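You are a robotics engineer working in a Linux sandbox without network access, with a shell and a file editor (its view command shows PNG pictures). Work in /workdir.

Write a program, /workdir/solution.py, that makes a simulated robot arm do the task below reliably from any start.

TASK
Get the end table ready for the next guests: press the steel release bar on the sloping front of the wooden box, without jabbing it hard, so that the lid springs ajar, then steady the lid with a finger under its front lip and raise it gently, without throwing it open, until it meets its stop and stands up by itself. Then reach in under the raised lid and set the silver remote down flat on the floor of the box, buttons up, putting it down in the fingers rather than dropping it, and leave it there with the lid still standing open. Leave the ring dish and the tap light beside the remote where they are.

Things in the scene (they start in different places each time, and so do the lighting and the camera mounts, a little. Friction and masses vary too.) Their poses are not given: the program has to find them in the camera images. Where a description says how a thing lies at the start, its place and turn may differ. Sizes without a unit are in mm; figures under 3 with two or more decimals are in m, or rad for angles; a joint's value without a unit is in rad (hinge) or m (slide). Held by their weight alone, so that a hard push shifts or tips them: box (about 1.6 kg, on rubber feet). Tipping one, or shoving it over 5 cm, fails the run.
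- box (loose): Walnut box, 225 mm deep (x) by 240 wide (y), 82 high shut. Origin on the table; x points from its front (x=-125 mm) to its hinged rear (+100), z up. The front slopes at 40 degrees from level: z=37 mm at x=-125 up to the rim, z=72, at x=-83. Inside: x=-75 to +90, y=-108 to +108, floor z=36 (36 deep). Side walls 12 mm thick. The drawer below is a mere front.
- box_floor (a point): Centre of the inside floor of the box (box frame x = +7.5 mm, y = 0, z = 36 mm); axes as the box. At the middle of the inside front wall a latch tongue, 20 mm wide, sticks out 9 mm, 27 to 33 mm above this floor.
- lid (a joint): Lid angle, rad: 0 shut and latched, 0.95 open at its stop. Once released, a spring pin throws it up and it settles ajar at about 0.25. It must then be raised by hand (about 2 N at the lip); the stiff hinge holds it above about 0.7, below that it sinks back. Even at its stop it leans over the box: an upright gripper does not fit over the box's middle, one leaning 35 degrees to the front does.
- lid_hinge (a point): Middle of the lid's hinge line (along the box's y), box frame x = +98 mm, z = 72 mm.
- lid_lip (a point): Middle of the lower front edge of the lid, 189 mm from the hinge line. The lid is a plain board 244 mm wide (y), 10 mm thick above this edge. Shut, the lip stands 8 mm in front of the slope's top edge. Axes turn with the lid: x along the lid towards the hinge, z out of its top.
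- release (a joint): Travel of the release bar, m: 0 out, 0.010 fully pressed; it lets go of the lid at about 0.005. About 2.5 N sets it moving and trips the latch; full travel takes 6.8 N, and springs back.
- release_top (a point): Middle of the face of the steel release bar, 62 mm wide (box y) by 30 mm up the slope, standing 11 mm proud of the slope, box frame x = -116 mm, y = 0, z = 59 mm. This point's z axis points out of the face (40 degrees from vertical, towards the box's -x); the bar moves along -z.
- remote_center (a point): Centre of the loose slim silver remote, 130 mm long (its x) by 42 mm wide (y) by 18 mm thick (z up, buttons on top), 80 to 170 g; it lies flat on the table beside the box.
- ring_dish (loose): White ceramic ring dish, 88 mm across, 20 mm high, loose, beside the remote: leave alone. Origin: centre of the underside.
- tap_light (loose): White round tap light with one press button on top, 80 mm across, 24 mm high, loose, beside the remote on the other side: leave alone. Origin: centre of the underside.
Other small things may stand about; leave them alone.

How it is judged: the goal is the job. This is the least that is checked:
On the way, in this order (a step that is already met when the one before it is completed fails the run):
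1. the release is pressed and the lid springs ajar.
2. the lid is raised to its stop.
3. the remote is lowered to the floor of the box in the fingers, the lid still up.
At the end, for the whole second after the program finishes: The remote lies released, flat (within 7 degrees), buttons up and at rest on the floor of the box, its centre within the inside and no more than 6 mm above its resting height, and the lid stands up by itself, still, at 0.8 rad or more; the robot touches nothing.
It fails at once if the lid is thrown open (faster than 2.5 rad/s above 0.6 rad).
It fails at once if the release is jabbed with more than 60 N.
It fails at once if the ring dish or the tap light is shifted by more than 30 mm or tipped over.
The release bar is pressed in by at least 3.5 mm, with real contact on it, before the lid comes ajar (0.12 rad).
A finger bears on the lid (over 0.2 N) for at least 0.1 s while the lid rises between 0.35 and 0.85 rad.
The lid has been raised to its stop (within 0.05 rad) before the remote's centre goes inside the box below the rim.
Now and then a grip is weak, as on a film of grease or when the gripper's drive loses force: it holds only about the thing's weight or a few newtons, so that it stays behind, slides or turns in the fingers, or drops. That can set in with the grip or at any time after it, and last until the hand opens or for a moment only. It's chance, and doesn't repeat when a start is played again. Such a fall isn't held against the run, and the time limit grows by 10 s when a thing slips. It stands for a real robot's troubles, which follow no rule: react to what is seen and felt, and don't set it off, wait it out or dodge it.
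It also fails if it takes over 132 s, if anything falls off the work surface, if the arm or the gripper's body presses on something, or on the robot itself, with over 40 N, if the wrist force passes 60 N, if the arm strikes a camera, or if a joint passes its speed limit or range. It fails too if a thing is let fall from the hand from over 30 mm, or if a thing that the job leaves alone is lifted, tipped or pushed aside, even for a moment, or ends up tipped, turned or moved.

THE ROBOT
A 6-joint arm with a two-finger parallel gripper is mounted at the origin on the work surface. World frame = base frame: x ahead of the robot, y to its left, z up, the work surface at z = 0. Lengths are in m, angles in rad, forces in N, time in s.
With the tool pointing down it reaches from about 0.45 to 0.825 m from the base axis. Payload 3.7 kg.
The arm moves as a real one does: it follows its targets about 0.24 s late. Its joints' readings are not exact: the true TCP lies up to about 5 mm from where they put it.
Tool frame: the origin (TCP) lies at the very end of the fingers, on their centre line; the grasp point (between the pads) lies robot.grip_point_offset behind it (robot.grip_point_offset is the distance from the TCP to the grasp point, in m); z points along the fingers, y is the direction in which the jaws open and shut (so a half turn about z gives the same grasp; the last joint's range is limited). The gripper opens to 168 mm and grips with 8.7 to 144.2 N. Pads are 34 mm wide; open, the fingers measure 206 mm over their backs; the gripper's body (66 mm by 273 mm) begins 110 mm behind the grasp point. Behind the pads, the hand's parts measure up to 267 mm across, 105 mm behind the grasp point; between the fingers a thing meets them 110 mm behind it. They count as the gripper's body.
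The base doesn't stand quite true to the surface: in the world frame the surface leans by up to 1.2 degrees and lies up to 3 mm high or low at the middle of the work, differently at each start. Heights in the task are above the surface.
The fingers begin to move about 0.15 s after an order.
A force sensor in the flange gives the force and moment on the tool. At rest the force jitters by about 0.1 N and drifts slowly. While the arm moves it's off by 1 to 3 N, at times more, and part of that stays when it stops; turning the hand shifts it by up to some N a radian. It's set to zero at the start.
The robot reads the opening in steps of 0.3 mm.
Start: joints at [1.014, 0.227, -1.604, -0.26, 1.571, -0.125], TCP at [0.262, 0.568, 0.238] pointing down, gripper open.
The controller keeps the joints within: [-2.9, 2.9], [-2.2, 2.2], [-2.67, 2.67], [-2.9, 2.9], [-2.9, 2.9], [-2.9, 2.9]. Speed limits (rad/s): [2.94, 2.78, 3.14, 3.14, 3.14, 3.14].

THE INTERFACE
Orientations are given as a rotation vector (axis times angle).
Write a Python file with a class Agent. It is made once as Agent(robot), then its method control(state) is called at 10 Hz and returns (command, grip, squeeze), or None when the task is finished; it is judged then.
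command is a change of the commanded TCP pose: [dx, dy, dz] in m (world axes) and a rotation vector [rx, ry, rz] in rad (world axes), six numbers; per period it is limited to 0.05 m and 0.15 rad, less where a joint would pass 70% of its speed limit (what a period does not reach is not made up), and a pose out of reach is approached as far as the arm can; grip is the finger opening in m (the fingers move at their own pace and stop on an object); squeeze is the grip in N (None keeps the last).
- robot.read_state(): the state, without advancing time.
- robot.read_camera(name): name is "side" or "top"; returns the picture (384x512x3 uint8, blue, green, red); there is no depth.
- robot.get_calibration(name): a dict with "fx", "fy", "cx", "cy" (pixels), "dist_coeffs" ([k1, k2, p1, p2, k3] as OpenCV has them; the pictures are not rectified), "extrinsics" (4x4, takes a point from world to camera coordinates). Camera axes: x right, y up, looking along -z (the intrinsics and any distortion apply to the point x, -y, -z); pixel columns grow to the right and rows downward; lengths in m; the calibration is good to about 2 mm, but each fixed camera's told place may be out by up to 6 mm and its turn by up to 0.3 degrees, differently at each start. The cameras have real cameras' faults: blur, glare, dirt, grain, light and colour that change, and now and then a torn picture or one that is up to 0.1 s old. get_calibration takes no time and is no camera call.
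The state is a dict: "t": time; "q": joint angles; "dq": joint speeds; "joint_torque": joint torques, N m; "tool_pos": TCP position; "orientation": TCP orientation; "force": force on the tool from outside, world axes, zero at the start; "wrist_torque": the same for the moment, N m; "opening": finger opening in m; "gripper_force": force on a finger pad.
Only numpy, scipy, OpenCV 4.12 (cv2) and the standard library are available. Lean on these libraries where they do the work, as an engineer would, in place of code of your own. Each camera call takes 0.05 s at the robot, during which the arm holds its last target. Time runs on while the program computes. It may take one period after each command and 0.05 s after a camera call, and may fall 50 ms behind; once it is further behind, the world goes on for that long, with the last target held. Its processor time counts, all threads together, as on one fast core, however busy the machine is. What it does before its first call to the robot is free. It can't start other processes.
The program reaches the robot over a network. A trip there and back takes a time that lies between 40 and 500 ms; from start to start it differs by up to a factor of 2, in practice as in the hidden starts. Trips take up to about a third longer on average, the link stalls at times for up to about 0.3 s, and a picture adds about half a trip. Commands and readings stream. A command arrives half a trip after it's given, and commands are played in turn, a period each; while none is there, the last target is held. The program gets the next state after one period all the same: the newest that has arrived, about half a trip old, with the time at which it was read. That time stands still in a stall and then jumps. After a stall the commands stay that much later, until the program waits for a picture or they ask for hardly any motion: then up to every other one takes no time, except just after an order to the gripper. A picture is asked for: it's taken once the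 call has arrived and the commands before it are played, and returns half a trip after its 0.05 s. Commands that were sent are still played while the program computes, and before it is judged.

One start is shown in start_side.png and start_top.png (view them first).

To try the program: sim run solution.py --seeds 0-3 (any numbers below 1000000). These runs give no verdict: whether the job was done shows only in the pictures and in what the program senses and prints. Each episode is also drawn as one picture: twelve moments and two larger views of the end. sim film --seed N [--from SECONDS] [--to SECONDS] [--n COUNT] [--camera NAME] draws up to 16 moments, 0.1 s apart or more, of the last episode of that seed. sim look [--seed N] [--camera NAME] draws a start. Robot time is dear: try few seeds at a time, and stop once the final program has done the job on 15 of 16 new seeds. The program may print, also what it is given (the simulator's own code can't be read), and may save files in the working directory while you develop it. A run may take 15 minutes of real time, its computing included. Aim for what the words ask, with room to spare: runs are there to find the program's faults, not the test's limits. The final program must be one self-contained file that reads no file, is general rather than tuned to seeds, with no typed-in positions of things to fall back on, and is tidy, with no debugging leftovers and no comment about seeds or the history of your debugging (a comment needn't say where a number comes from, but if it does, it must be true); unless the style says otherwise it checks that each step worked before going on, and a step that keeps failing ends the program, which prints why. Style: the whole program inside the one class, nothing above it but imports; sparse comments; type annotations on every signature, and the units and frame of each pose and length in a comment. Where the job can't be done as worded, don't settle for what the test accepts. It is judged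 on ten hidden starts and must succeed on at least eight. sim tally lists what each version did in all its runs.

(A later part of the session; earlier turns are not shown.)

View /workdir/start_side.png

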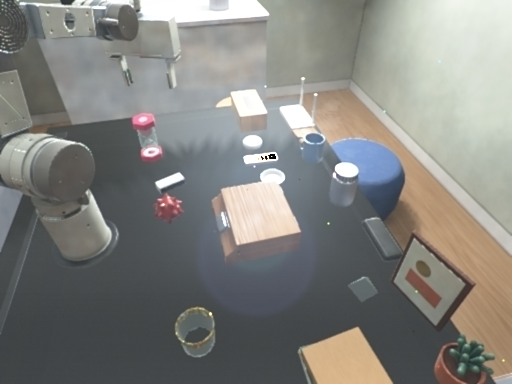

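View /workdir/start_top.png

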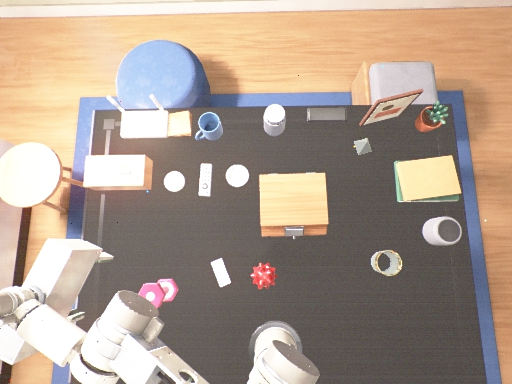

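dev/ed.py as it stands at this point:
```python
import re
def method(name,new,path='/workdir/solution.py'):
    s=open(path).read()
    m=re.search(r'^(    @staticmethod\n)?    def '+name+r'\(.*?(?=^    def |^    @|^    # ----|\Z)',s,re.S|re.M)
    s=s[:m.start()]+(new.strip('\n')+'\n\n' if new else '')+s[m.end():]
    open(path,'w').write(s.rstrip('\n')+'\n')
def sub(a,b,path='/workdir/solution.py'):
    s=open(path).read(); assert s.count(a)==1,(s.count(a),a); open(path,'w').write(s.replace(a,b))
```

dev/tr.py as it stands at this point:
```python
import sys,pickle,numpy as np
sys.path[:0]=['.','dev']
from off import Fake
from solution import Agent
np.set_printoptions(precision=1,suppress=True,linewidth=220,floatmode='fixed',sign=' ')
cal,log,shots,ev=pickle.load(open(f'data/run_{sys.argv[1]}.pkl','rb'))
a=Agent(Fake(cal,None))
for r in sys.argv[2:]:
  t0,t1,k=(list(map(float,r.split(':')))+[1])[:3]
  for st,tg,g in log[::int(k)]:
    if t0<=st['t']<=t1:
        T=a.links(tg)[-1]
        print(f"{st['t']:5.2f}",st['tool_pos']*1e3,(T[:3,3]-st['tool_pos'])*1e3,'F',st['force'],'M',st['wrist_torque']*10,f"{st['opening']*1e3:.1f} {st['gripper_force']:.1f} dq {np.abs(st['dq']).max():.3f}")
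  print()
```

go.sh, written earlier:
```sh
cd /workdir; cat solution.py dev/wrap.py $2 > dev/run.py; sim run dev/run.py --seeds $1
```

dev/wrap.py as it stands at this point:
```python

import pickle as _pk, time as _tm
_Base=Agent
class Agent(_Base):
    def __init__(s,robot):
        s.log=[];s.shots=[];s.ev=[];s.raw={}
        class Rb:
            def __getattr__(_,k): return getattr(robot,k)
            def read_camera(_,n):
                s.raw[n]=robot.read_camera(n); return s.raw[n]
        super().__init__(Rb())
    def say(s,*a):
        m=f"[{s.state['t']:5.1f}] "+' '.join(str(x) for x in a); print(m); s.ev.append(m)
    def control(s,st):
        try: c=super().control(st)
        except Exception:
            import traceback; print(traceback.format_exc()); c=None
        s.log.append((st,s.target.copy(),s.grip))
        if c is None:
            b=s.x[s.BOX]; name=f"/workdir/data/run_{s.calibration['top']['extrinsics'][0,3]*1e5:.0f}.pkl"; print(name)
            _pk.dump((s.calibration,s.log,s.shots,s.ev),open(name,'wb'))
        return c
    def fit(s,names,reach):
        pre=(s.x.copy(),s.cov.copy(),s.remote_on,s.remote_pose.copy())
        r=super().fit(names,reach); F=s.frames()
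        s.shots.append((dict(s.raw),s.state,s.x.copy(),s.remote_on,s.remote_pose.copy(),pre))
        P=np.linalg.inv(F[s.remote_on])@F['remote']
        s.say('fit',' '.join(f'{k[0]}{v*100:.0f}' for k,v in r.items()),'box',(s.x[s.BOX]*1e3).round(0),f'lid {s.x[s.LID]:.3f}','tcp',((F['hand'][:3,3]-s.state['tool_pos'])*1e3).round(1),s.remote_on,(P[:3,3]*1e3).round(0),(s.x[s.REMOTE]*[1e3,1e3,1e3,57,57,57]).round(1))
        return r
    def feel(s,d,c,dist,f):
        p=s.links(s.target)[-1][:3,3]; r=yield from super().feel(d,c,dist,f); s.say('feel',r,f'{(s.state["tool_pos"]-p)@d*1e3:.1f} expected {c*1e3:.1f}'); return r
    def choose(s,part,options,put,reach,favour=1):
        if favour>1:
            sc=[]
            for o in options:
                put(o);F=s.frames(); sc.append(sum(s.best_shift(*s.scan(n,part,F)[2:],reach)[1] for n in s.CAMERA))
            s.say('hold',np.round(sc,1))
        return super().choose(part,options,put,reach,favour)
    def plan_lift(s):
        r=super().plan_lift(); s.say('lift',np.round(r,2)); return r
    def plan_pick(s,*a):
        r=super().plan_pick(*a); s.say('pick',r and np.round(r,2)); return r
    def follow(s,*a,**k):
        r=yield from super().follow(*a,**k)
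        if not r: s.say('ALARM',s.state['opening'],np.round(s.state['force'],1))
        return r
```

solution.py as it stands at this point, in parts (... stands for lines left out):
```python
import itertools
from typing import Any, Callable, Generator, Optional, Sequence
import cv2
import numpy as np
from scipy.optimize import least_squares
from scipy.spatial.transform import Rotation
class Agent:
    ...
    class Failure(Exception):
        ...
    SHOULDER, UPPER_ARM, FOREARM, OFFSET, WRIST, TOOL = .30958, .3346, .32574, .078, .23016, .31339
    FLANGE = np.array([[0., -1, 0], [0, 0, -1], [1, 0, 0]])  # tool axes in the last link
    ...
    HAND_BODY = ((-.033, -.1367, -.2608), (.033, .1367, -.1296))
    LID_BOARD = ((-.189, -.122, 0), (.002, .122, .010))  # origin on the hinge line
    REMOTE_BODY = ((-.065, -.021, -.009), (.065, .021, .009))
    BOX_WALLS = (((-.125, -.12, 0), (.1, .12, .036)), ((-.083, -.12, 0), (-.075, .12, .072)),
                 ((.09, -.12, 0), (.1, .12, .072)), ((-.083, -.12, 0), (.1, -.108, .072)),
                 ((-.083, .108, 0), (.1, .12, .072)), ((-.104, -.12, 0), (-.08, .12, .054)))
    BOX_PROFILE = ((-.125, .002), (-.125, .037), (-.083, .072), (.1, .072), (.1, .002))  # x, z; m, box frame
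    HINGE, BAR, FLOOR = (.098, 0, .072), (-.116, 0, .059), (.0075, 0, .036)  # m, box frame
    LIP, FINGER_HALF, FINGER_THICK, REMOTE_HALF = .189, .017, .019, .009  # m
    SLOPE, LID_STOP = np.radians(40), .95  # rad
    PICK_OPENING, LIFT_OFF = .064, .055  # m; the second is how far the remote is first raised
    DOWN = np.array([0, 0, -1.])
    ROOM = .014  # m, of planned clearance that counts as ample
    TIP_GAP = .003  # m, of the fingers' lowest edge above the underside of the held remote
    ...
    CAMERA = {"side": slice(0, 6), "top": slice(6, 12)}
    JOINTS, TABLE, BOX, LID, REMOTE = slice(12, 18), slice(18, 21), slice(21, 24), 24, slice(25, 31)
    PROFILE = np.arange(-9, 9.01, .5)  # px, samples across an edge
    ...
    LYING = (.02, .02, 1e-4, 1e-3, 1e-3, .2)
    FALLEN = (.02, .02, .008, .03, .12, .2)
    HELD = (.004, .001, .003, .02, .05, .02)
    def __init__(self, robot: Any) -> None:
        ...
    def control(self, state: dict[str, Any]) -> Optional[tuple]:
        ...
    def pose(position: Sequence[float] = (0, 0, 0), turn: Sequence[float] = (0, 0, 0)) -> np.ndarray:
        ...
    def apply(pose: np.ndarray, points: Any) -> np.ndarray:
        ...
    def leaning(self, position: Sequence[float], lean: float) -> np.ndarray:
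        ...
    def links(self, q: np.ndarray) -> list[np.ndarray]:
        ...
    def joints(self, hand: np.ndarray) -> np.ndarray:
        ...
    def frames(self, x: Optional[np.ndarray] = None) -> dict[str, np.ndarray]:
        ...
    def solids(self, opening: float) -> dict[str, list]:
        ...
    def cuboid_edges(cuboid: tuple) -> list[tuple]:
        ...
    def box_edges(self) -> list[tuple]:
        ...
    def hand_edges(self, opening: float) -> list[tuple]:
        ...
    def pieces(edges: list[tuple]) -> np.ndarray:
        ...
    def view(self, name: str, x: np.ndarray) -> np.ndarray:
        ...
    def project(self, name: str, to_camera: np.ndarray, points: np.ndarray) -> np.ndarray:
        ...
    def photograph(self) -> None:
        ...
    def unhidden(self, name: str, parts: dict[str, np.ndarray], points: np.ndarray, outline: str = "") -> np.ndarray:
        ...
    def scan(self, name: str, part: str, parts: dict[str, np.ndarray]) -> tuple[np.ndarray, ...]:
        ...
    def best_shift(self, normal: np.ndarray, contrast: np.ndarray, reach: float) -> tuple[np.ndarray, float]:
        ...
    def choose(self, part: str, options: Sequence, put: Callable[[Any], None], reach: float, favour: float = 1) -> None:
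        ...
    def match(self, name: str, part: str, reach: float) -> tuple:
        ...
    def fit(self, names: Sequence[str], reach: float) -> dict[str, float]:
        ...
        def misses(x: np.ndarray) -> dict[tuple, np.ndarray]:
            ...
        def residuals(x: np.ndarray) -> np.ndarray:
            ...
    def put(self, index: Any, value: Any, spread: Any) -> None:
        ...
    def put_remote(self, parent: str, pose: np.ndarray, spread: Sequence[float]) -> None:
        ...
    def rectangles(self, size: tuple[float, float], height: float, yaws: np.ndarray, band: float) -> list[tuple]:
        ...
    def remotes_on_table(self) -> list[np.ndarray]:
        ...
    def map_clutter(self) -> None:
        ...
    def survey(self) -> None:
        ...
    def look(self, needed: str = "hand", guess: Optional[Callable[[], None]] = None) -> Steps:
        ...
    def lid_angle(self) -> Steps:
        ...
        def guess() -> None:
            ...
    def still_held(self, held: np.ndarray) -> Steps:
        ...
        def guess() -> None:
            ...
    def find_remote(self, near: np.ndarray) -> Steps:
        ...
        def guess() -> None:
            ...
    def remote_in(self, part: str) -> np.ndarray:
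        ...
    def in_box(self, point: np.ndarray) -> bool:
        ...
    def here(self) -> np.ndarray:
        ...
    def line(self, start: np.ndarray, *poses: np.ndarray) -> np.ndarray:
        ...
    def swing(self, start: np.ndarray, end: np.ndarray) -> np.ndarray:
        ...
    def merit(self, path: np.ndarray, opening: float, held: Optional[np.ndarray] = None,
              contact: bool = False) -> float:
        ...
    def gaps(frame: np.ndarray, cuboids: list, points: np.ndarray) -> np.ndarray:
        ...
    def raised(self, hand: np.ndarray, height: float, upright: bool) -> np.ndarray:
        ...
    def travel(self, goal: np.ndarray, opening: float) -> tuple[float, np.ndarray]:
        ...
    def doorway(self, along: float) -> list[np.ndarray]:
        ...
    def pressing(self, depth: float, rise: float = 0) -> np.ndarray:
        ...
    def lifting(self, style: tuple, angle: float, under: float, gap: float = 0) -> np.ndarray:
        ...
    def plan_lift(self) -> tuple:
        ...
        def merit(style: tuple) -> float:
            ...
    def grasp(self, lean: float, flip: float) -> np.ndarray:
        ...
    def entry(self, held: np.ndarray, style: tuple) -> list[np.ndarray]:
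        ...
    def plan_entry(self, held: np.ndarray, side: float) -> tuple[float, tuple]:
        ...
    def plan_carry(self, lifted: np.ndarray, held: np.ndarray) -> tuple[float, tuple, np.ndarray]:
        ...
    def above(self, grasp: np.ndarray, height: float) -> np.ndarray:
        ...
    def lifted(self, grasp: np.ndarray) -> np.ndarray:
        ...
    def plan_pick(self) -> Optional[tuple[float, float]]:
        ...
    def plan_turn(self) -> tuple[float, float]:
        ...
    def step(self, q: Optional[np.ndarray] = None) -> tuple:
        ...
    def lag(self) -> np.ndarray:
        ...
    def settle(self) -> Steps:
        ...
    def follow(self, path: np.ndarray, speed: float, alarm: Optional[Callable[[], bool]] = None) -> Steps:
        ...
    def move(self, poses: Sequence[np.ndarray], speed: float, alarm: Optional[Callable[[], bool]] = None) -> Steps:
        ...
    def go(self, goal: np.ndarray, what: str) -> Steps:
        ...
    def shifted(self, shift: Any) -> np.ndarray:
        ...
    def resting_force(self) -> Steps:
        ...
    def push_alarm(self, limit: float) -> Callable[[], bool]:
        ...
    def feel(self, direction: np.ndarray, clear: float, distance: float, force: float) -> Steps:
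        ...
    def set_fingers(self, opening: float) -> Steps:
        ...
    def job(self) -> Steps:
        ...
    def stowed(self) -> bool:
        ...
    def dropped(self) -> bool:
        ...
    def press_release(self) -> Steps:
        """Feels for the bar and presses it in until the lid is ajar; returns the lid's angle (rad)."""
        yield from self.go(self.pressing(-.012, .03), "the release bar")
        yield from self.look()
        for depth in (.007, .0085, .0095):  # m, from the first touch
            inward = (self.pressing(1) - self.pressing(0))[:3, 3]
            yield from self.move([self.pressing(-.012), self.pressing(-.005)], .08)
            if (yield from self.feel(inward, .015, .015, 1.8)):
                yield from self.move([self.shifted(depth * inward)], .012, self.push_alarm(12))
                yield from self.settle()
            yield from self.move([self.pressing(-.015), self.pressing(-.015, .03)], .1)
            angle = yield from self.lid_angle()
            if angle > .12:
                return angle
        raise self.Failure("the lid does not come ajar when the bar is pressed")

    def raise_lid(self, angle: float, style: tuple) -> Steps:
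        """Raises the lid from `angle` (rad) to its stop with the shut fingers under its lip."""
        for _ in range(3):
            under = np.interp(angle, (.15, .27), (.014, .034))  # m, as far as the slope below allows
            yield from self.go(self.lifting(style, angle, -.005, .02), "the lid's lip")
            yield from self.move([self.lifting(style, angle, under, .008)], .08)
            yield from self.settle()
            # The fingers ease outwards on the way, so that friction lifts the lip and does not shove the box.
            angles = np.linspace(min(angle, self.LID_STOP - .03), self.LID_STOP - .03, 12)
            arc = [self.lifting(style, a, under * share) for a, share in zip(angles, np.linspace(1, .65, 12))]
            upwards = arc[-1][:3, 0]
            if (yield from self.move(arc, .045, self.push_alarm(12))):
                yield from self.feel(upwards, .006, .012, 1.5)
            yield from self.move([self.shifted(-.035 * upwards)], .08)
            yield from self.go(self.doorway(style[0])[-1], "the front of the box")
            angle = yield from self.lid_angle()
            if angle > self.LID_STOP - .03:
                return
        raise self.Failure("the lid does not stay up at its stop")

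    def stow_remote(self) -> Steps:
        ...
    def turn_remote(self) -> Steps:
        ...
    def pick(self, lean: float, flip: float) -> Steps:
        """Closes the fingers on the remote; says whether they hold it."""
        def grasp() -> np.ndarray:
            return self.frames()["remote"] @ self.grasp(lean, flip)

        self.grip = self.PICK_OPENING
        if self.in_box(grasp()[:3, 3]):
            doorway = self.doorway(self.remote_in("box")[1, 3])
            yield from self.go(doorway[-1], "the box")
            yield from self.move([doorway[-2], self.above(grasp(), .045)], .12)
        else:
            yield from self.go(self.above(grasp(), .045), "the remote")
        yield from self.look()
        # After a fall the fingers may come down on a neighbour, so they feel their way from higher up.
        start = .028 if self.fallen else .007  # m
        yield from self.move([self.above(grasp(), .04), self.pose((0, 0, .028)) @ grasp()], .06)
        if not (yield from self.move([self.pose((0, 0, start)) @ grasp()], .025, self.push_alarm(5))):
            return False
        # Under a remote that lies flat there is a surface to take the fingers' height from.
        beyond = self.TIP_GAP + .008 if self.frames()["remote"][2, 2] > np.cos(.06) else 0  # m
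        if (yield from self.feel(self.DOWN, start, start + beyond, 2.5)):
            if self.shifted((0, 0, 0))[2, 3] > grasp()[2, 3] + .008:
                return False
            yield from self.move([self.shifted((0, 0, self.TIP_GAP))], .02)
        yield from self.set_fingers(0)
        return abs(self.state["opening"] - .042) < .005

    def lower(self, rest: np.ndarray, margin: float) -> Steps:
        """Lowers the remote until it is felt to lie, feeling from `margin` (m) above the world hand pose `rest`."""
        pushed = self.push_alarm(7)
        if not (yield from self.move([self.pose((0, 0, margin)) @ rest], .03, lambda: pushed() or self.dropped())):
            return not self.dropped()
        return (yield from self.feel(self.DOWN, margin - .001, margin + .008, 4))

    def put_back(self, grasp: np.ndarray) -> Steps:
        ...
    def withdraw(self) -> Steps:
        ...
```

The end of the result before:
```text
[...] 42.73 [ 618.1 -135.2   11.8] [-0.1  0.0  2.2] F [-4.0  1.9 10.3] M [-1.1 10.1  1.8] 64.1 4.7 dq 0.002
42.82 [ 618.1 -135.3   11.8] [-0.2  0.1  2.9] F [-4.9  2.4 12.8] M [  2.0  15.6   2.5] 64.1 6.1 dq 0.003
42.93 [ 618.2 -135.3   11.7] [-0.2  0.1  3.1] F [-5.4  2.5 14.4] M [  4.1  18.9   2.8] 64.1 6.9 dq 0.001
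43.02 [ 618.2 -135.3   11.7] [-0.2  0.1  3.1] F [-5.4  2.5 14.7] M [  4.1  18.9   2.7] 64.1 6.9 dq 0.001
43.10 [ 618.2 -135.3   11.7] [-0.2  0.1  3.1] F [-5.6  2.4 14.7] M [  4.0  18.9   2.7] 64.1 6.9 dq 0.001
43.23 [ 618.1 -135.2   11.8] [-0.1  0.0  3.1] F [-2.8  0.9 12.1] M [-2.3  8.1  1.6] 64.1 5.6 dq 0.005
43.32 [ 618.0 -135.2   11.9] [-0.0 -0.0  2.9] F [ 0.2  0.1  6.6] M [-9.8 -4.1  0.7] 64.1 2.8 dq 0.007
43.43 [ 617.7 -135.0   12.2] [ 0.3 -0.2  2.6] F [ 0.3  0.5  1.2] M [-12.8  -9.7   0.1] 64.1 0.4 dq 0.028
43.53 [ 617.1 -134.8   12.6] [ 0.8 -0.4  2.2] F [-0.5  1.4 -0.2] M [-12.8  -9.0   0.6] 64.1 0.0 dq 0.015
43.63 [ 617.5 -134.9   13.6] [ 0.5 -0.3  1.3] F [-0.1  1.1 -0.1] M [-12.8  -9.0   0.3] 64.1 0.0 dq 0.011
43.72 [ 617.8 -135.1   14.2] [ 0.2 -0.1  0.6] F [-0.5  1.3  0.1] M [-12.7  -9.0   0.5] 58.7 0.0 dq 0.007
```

```bash
cd /workdir; python3 - <<E
import pickle,numpy as np,glob
for t in sorted(glob.glob('data/run_*.pkl')):
    cal,log,shots,ev=pickle.load(open(t,'rb'))
    print(t,[e[8:] for e in ev if 'feel' in e])
E
```

```text
data/run_-333.pkl ['feel True 6.4 expected 15.0', 'feel True 8.1 expected 6.0', 'feel True 7.9 expected 7.0', 'feel True 11.7 expected 7.0', 'feel True 7.8 expected 5.0']
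data/run_-758.pkl ['feel True 3.9 expected 15.0', 'feel True 7.0 expected 6.0', 'feel True 8.2 expected 7.0', 'feel True 8.4 expected 7.0', 'feel True 7.9 expected 7.0', 'feel True 4.8 expected 5.0']
data/run_1823.pkl ['feel None', 'feel 6.0', 'feel 7.3']
data/run_2113.pkl ['feel True 6.1 expected 15.0', 'feel True 3.8 expected 6.0', 'feel True 6.6 expected 7.0', 'feel True 5.5 expected 5.0']
data/run_2219.pkl ['feel True 5.5 expected 6.0', 'feel True 2.0 expected 4.0', 'feel True 8.0 expected 5.0']
data/run_2590.pkl ['feel True 6.7 expected 6.0', 'feel False 3.5 expected 4.0', 'feel True 4.7 expected 5.0']
data/run_2737.pkl ['feel True 7.0 expected 6.0', 'feel False 3.5 expected 4.0', 'feel True 5.8 expected 5.0']
data/run_2761.pkl ['feel True 5.8 expected 6.0', 'feel False 3.6 expected 4.0', 'feel True 5.8 expected 5.0']
data/run_3724.pkl ['feel True 2.8 expected 15.0', 'feel True 8.3 expected 6.0', 'feel True 14.5 expected 7.0', 'feel True 9.5 expected 7.0', 'feel True 5.6 expected 5.0']
data/run_3751.pkl ['feel True 5.6 expected 15.0', 'feel True 6.9 expected 6.0', 'feel True 10.3 expected 7.0', 'feel True 10.8 expected 7.0', 'feel True 5.5 expected 5.0']
data/run_3932.pkl ['feel True 5.3 expected 15.0', 'feel True 3.4 expected 6.0', 'feel True 8.3 expected 7.0', 'feel True 5.2 expected 5.0']
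data/run_4078.pkl ['feel True 7.9 expected 6.0', 'feel False 3.7 expected 4.0', 'feel True 6.2 expected 5.0']
data/run_494.pkl ['feel True 8.2 expected 6.0', 'feel False 3.4 expected 4.0', 'feel True 5.2 expected 5.0']
data/run_608.pkl ['feel True 7.6 expected 6.0', 'feel False 3.3 expected 4.0', 'feel True 3.7 expected 4.0', 'feel False 3.4 expected 4.0', 'feel True 3.9 expected 4.0', 'feel False 3.4 expected 4.0', 'feel False 3.4 expected 4.0', 'feel True 4.0 expected 4.0']
```

```bash
cd /workdir/dev; python3 - <<'E'
from ed import *
method('feel','''
    def feel(self, direction: np.ndarray, distance: float, force: float, lead: float = .0013, back: float = 0) -> Steps:
        """Creeps up to `distance` (m) along a world direction; if `force` (N) resists, goes `back` (m) and says so.

        The target stays within `lead` (m) of the last reading, so that late readings cannot
        drive the stiff arm hard into anything.
        """
        zero = yield from self.resting_force()
        start, origin, sent = self.shifted((0, 0, 0)), np.array(self.state["tool_pos"]), 0.
        for _ in range(int(15 * distance / lead) + 15):
            gone = (self.state["tool_pos"] - origin) @ direction
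            if (zero - self.state["force"]) @ direction > force:
                yield self.step(self.joints(self.pose((gone - back) * direction) @ start))
                return True
            if gone > distance - .0005:
                break
            sent = max(sent, min(sent + lead / 5, gone + lead, distance))
            yield self.step(self.joints(self.pose(sent * direction) @ start))
        return False
''')
sub('self.feel(inward, .015, .015, 1.8)','self.feel(inward, .015, 1.8, lead=.003)')
sub('self.feel(upwards, .006, .012, 1.5)','self.feel(upwards, .012, 1.5)')
sub('self.feel(self.DOWN, margin - .001, margin + .008, 4)','self.feel(self.DOWN, margin + .008, 4)')
s=open('../solution.py').read()
a=s.index('        # After a fall the fingers may come down'); b=s.index('        yield from self.set_fingers(0)')
s=s[:a]+'''        high, low = .028, .004  # m above the grasp; the second allows for the pictures' error
        yield from self.move([self.above(grasp(), .04), self.pose((0, 0, high)) @ grasp()], .06)
        # After a fall the fingers may come down on a neighbour, so they feel their way.
        if self.fallen and (yield from self.feel(self.DOWN, high - .012, 2.5, back=.005)):
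            return False
        if not (yield from self.move([self.pose((0, 0, low)) @ grasp()], .025, self.push_alarm(5))):
            return False
        # Leaning fingers overlap the remote only a little, so they take their height from the surface under it.
        if lean and self.frames()["remote"][2, 2] > np.cos(.06):
            yield from self.feel(self.DOWN, low + self.TIP_GAP + .008, 2, lead=.0006, back=self.TIP_GAP)
            yield from self.settle()
'''+s[b:]
open('../solution.py','w').write(s)
sub('''def feel(s,d,c,dist,f):
        p=s.links(s.target)[-1][:3,3]; r=yield from super().feel(d,c,dist,f); s.say('feel',r,f'{(s.state["tool_pos"]-p)@d*1e3:.1f} expected {c*1e3:.1f}'); return r''',
'''def feel(s,d,dist,f,**k):
        p=s.links(s.target)[-1][:3,3]; t=s.state['t']; r=yield from super().feel(d,dist,f,**k); s.say('feel',r,f'{(s.state["tool_pos"]-p)@d*1e3:.1f} of {dist*1e3:.1f} in {s.state["t"]-t:.1f}s'); return r''','wrap.py')
E
cd ..; grep -n "def pick" -A28 solution.py
```

```text
886:    def pick(self, lean: float, flip: float) -> Steps:
887-        """Closes the fingers on the remote; says whether they hold it."""
888-        def grasp() -> np.ndarray:
889-            return self.frames()["remote"] @ self.grasp(lean, flip)
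890-
891-        self.grip = self.PICK_OPENING
892-        if self.in_box(grasp()[:3, 3]):
893-            doorway = self.doorway(self.remote_in("box")[1, 3])
894-            yield from self.go(doorway[-1], "the box")
895-            yield from self.move([doorway[-2], self.above(grasp(), .045)], .12)
896-        else:
897-            yield from self.go(self.above(grasp(), .045), "the remote")
898-        yield from self.look()
899-        high, low = .028, .004  # m above the grasp; the second allows for the pictures' error
900-        yield from self.move([self.above(grasp(), .04), self.pose((0, 0, high)) @ grasp()], .06)
901-        # After a fall the fingers may come down on a neighbour, so they feel their way.
902-        if self.fallen and (yield from self.feel(self.DOWN, high - .012, 2.5, back=.005)):
903-            return False
904-        if not (yield from self.move([self.pose((0, 0, low)) @ grasp()], .025, self.push_alarm(5))):
905-            return False
906-        # Leaning fingers overlap the remote only a little, so they take their height from the surface under it.
907-        if lean and self.frames()["remote"][2, 2] > np.cos(.06):
908-            yield from self.feel(self.DOWN, low + self.TIP_GAP + .008, 2, lead=.0006, back=self.TIP_GAP)
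909-            yield from self.settle()
910-        yield from self.set_fingers(0)
911-        return abs(self.state["opening"] - .042) < .005
912-
913-    def lower(self, rest: np.ndarray, margin: float) -> Steps:
914-        """Lowers the remote until it is felt to lie, feeling from `margin` (m) above the world hand pose `rest`."""
```

```bash
cd /workdir/dev; python3 - <<'E'
from ed import *
sub('''        if lean and self.frames()["remote"][2, 2] > np.cos(.06):
            yield from self.feel(self.DOWN, low + self.TIP_GAP + .008, 2, lead=.0006, back=self.TIP_GAP)
''','''        if lean:
            beyond = self.TIP_GAP + .008 if self.frames()["remote"][2, 2] > np.cos(.06) else 0  # m
            yield from self.feel(self.DOWN, low + beyond, 2, lead=.0006, back=self.TIP_GAP)
''')
E
cd ..; bash dev/go.sh 36,21
```

```text
seed 36: ran (89.36 s, 1.52 s of it while the program computed)
  peaks (forces smoothed over 0.04 s; joint_speed as a share of its limit): {'wrist_N': 17.8, 'joint_speed': 0.32}
  printed:
    [  1.1] fit b56 l92 r90 s74 t91 box [493. 253. -37.] lid -0.000 tcp [-0.  0. -0.] table [ 472. -108.    9.] [-4.1 -0.2  0.   0.   0.  -1.6]
    [  1.1] lift [ 0.07  0.45 -0.  ]
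    [  5.9] fit h78 b46 l92 r90 s74 t92 box [494. 254. -37.] lid -0.000 tcp [-0.9 -0.2 -0.8] table [ 473. -107.    9.] [-3.3  1.4  0.   0.   0.  -1.6]
    [  9.7] feel True 5.0 of 15.0 in 2.8s
    [ 14.4] fit h85 b56 l93 r90 s76 t92 box [493. 255. -39.] lid 0.245 tcp [-0.8 -0.  -0.6] table [ 473. -106.    9.] [-3.6  1.8  0.   0.   0.  -1.6]
    [ 26.8] feel True 7.3 of 12.0 in 5.1s
    [ 31.2] fit h93 b78 l79 r87 s77 t89 box [493. 254. -39.] lid 0.964 tcp [-1.2 -0.3 -1.5] table [ 472. -107.    9.] [-3.7  1.5  0.   0.   0.  -1.6]
    [ 31.2] pick None
    [ 31.2] pick [0.54 3.14]
    [ 37.0] fit h91 b78 l91 r92 s77 t94 box [493. 254. -42.] lid 0.965 tcp [-2.   0.3 -1.7] table [ 473. -108.    9.] [-3.2  0.7  0.   0.   0.  -1.6]
    [ 45.8] feel True 2.7 of 11.0 in 3.1s
    [ 47.4] pick [0.54 3.14]
    [ 53.4] fit h84 b84 l95 r55 s76 t89 box [493. 253. -40.] lid 0.965 tcp [-2.   0.1 -1.3] table [ 473. -109.    9.] [-3.   0.7  0.   0.   0.  -1.6]
    [ 62.8] feel True 5.3 of 15.0 in 7.0s
    [ 67.5] hold [ 2.8  0.4  0.2  0.3  0.8  2.5  3.2  2.4  0.8 -0.2  0.3  0.3]
    [ 67.5] fit h88 b83 l97 r88 s85 t91 box [493. 253. -40.] lid 0.965 tcp [-2.2  0.1 -1.4] hand [-10.  -0.  -2.] [-0.   0.1 -0.7 -0.1  0.1  0. ]
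    [ 81.8] feel True 4.9 of 14.0 in 4.2s
    [ 87.7] fit h96 b81 l78 r100 s81 t90 box [493. 253. -40.] lid 0.964 tcp [-1.6 -1.  -2.4] box [  6. -40.  45.] [-1.9 -1.9 -0.8  0.4 -2.1 -2.1]
    Done: the remote lies in the box and the lid stands open.
    /workdir/data/run_-741.pkl
seed 21: ran (70.31 s, 1.42 s of it while the program computed)
  peaks (forces smoothed over 0.04 s; joint_speed as a share of its limit): {'wrist_N': 12.33, 'joint_speed': 0.32}
  printed:
    [  1.0] fit b74 l86 r90 s71 t96 box [ 528.  130. -166.] lid -0.000 tcp [-0.  0.  0.] table [ 587. -164.    9.] [-2.  -8.   0.   0.  -0.   1.7]
    [  1.0] lift [ 0.07  0.45 -0.17]
    [  6.2] fit h79 b68 l86 r87 s71 t98 box [ 527.  130. -166.] lid -0.000 tcp [-0.2  0.5 -0.1] table [ 585. -164.    9.] [-2.7 -9.1  0.   0.  -0.   1.6]
    [ 10.2] feel True 5.5 of 15.0 in 2.9s
    [ 14.7] fit h79 b56 l82 r90 s71 t87 box [ 526.  130. -165.] lid 0.243 tcp [-0.3  0.8 -0.2] table [ 585. -163.    9.] [-2.9 -9.   0.   0.  -0.   1.6]
    [ 26.2] feel True 7.1 of 12.0 in 5.0s
    [ 30.4] fit h93 b80 l98 r90 s88 t97 box [ 526.  130. -165.] lid 0.955 tcp [-0.9  1.  -0.9] table [ 585. -163.    9.] [-3.1 -9.1  0.   0.  -0.   1.7]
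    [ 30.4] pick [0.54 0.  ]
    [ 36.0] fit h89 b86 l100 r92 s88 t93 box [ 527.  129. -165.] lid 0.955 tcp [-1.4  0.3 -2.1] table [ 586. -165.    9.] [-1.2 -9.1  0.   0.  -0.   1.7]
    [ 44.4] feel True 5.0 of 15.0 in 6.3s
    [ 49.0] hold [4.6 2.4 2.6 3.1 3.5 3.9 4.7 3.4 1.9 1.3 0.1 0.2]
    [ 49.0] fit h95 b89 l100 r92 s88 t97 box [ 527.  129. -165.] lid 0.955 tcp [-1.6  0.1 -2.4] hand [-10.   0.  -2.] [ 0.4 -0.3 -0.9 -0.1  0.3 -0.2]
    [ 62.8] feel True 6.0 of 14.0 in 4.7s
    [ 68.7] fit h82 b75 l97 r90 s82 t100 box [ 527.  129. -165.] lid 0.955 tcp [-0.7 -0.3 -2.1] box [  8. -37.  44.] [-0.5  1.4 -1.4  0.6 -0.9  2.5]
    Done: the remote lies in the box and the lid stands open.
    /workdir/data/run_2110.pkl
seed 21 drawn, picture: /workdir/pics/film_71_21.png
seed 36 drawn, picture: /workdir/pics/film_71_36.png
2 run
```

View /workdir/pics/film_71_36.png

```bash
cd /workdir; python3 - <<'E'
import ast,re
s=open('solution.py').read(); t=ast.parse(s)
for n in ast.walk(t):
    if isinstance(n,ast.FunctionDef):
        if n.returns is None or any(a.annotation is None and a.arg!='self' for a in n.args.args+([n.args.vararg] if n.args.vararg else [])): print('annot',n.name)
        if not n.name.startswith('_') and len(re.findall(r'\b'+n.name+r'\b',s))<2: print('unused',n.name)
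for c in set(re.findall(r'\b[A-Z][A-Z_]{2,}\b',s)):
    if len(re.findall(r'\b'+c+r'\b',s))<2 and 'cv2.'+c not in s: print('const',c)
print([ (i+1,len(l)) for i,l in enumerate(s.split('\n')) if len(l)>120], len(s.split('\n')))
print([n.name for n in t.body[-1].body if isinstance(n,ast.FunctionDef) and not ast.get_docstring(n)])
E
python3 -m pyflakes solution.py 2>&1 | head -3; python3 dev/tr.py 2110 43.5:45.5 | cut -c1-120; python3 - <<E
import pickle,numpy as np
for t in ('2110','-741'):
    cal,log,shots,ev=pickle.load(open(f'data/run_{t}.pkl','rb'))
    f=np.array([np.linalg.norm(l[0]['force']) for l in log]); ts=np.array([l[0]['t'] for l in log])
    print([(round(float(ts[i]),1),round(f[i])) for i in range(1,len(f)-1) if f[i]>6 and f[i]>=f[max(0,i-10):i+10].max()])
E
```

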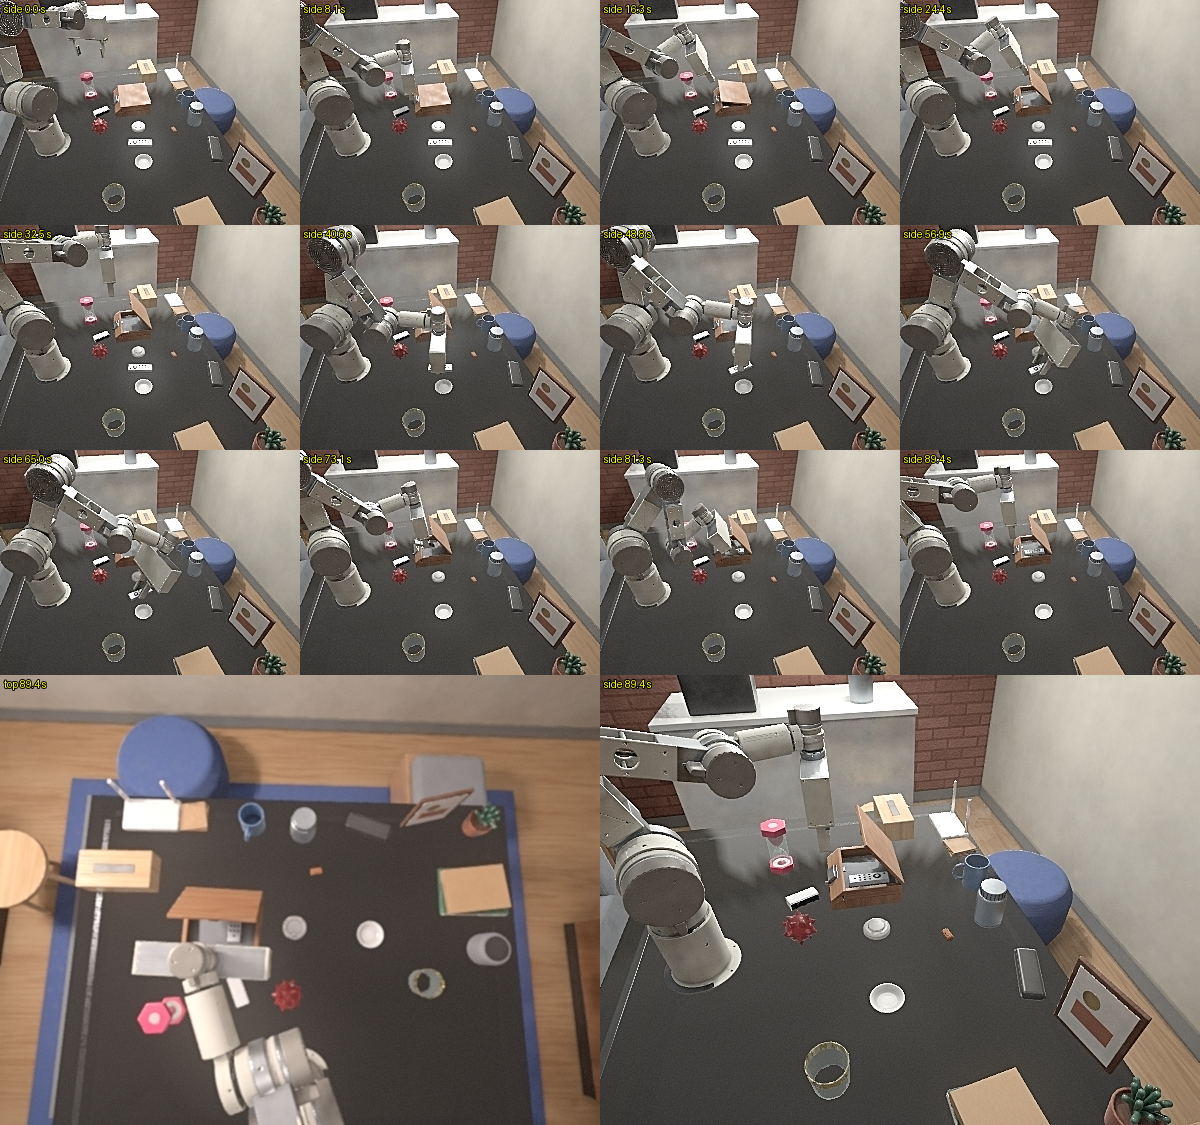

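```text
unused control
const YZY
[(754, 121)] 940
['__init__', 'control', 'apply', 'cuboid_edges', 'project', 'photograph', 'settle', 'move', 'go', 'job', 'stowed', 'dropped']
43.54 [ 593.1 -173.4   14.9] [-0.0 -0.0 -0.8] F [-0.0 -2.3  1.1] M [12.3  6.9 -0.2] 64.1 0.0 dq 0.004
43.63 [ 593.1 -173.4   14.8] [ 0.0 -0.0 -0.8] F [-0.1 -1.9  1.3] M [12.2  6.9 -0.3] 64.1 0.0 dq 0.004
43.73 [ 593.1 -173.4   14.7] [ 0.0 -0.0 -0.8] F [-0.1 -2.0  1.0] M [12.2  6.9 -0.3] 64.1 0.0 dq 0.004
43.83 [ 593.1 -173.4   14.5] [-0.0 -0.0 -0.8] F [ 0.2 -1.9  0.9] M [12.2  7.0 -0.3] 64.1 0.0 dq 0.003
43.93 [ 593.1 -173.4   14.4] [ 0.0 -0.0 -0.8] F [-0.2 -2.1  0.8] M [12.1  6.9 -0.2] 64.1 0.0 dq 0.003
44.03 [ 593.1 -173.4   14.3] [ 0.0 -0.0 -0.8] F [-0.1 -2.0  0.7] M [12.2  7.0 -0.2] 64.1 0.0 dq 0.004
44.13 [ 593.1 -173.4   14.3] [-0.0 -0.0 -0.8] F [-0.5 -1.9  1.1] M [11.9  7.0 -0.3] 64.1 0.2 dq 0.005
44.22 [ 593.1 -173.4   14.2] [-0.0  0.0 -0.8] F [-1.0 -1.8  2.0] M [11.6  7.8 -0.8] 64.1 0.6 dq 0.004
44.33 [ 593.1 -173.4   14.2] [-0.1  0.0  2.8] F [-1.7 -1.6  3.5] M [10.9  9.2 -1.5] 64.1 1.3 dq 0.004
44.44 [ 593.2 -173.4   14.1] [-0.1  0.0  2.9] F [-3.4 -1.0  5.4] M [10.1 11.3 -2.7] 64.1 2.3 dq 0.005
44.53 [ 593.2 -173.4   14.1] [-0.1  0.0  2.9] F [-4.2 -0.5  7.2] M [ 9.6 13.3 -3.7] 64.1 3.2 dq 0.005
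44.62 [ 593.2 -173.5   14.1] [-0.2  0.1  2.9] F [-5.5  0.1  8.8] M [ 9.2 15.4 -4.7] 64.1 3.9 dq 0.004
44.73 [ 593.3 -173.5   14.0] [-0.2  0.1  2.9] F [-6.5  1.1  9.7] M [ 9.5 17.0 -5.3] 64.1 4.4 dq 0.002
44.84 [ 593.3 -173.5   14.0] [-0.2  0.1  3.0] F [-6.9  1.4 10.6] M [ 9.9 17.9 -5.6] 64.1 4.8 dq 0.002
44.93 [ 593.3 -173.5   14.2] [-0.3  0.1  2.7] F [-1.5 -1.9  1.9] M [11.6  9.5 -1.6] 64.1 0.7 dq 0.042
45.03 [ 593.5 -173.5   15.4] [-0.5  0.1  1.6] F [-0.1 -2.3  1.1] M [12.2  6.9 -0.2] 64.1 0.0 dq 0.047
45.13 [ 593.6 -173.5   16.7] [-0.5  0.1  0.3] F [-0.2 -2.8  0.9] M [12.1  6.9 -0.1] 64.1 0.0 dq 0.027
45.24 [ 593.4 -173.5   17.0] [-0.4  0.1 -0.1] F [-0.2 -3.5  0.7] M [12.1  6.9 -0.2] 64.1 0.0 dq 0.007
45.34 [ 593.2 -173.4   16.9] [-0.1  0.0  0.1] F [ 0.0 -2.6  0.4] M [12.1  7.0 -0.2] 64.1 0.0 dq 0.004
45.43 [ 593.1 -173.4   16.8] [-0.0 -0.0  0.2] F [-0.3 -2.7  0.4] M [12.1  6.9 -0.1] 64.1 0.0 dq 0.002

[(11.9, 7), (26.3, 9), (44.8, 13), (63.2, 13)]
[(11.5, 7), (19.3, 7), (27.1, 8), (40.7, 7), (46.3, 19), (63.2, 12), (82.1, 11)]
```

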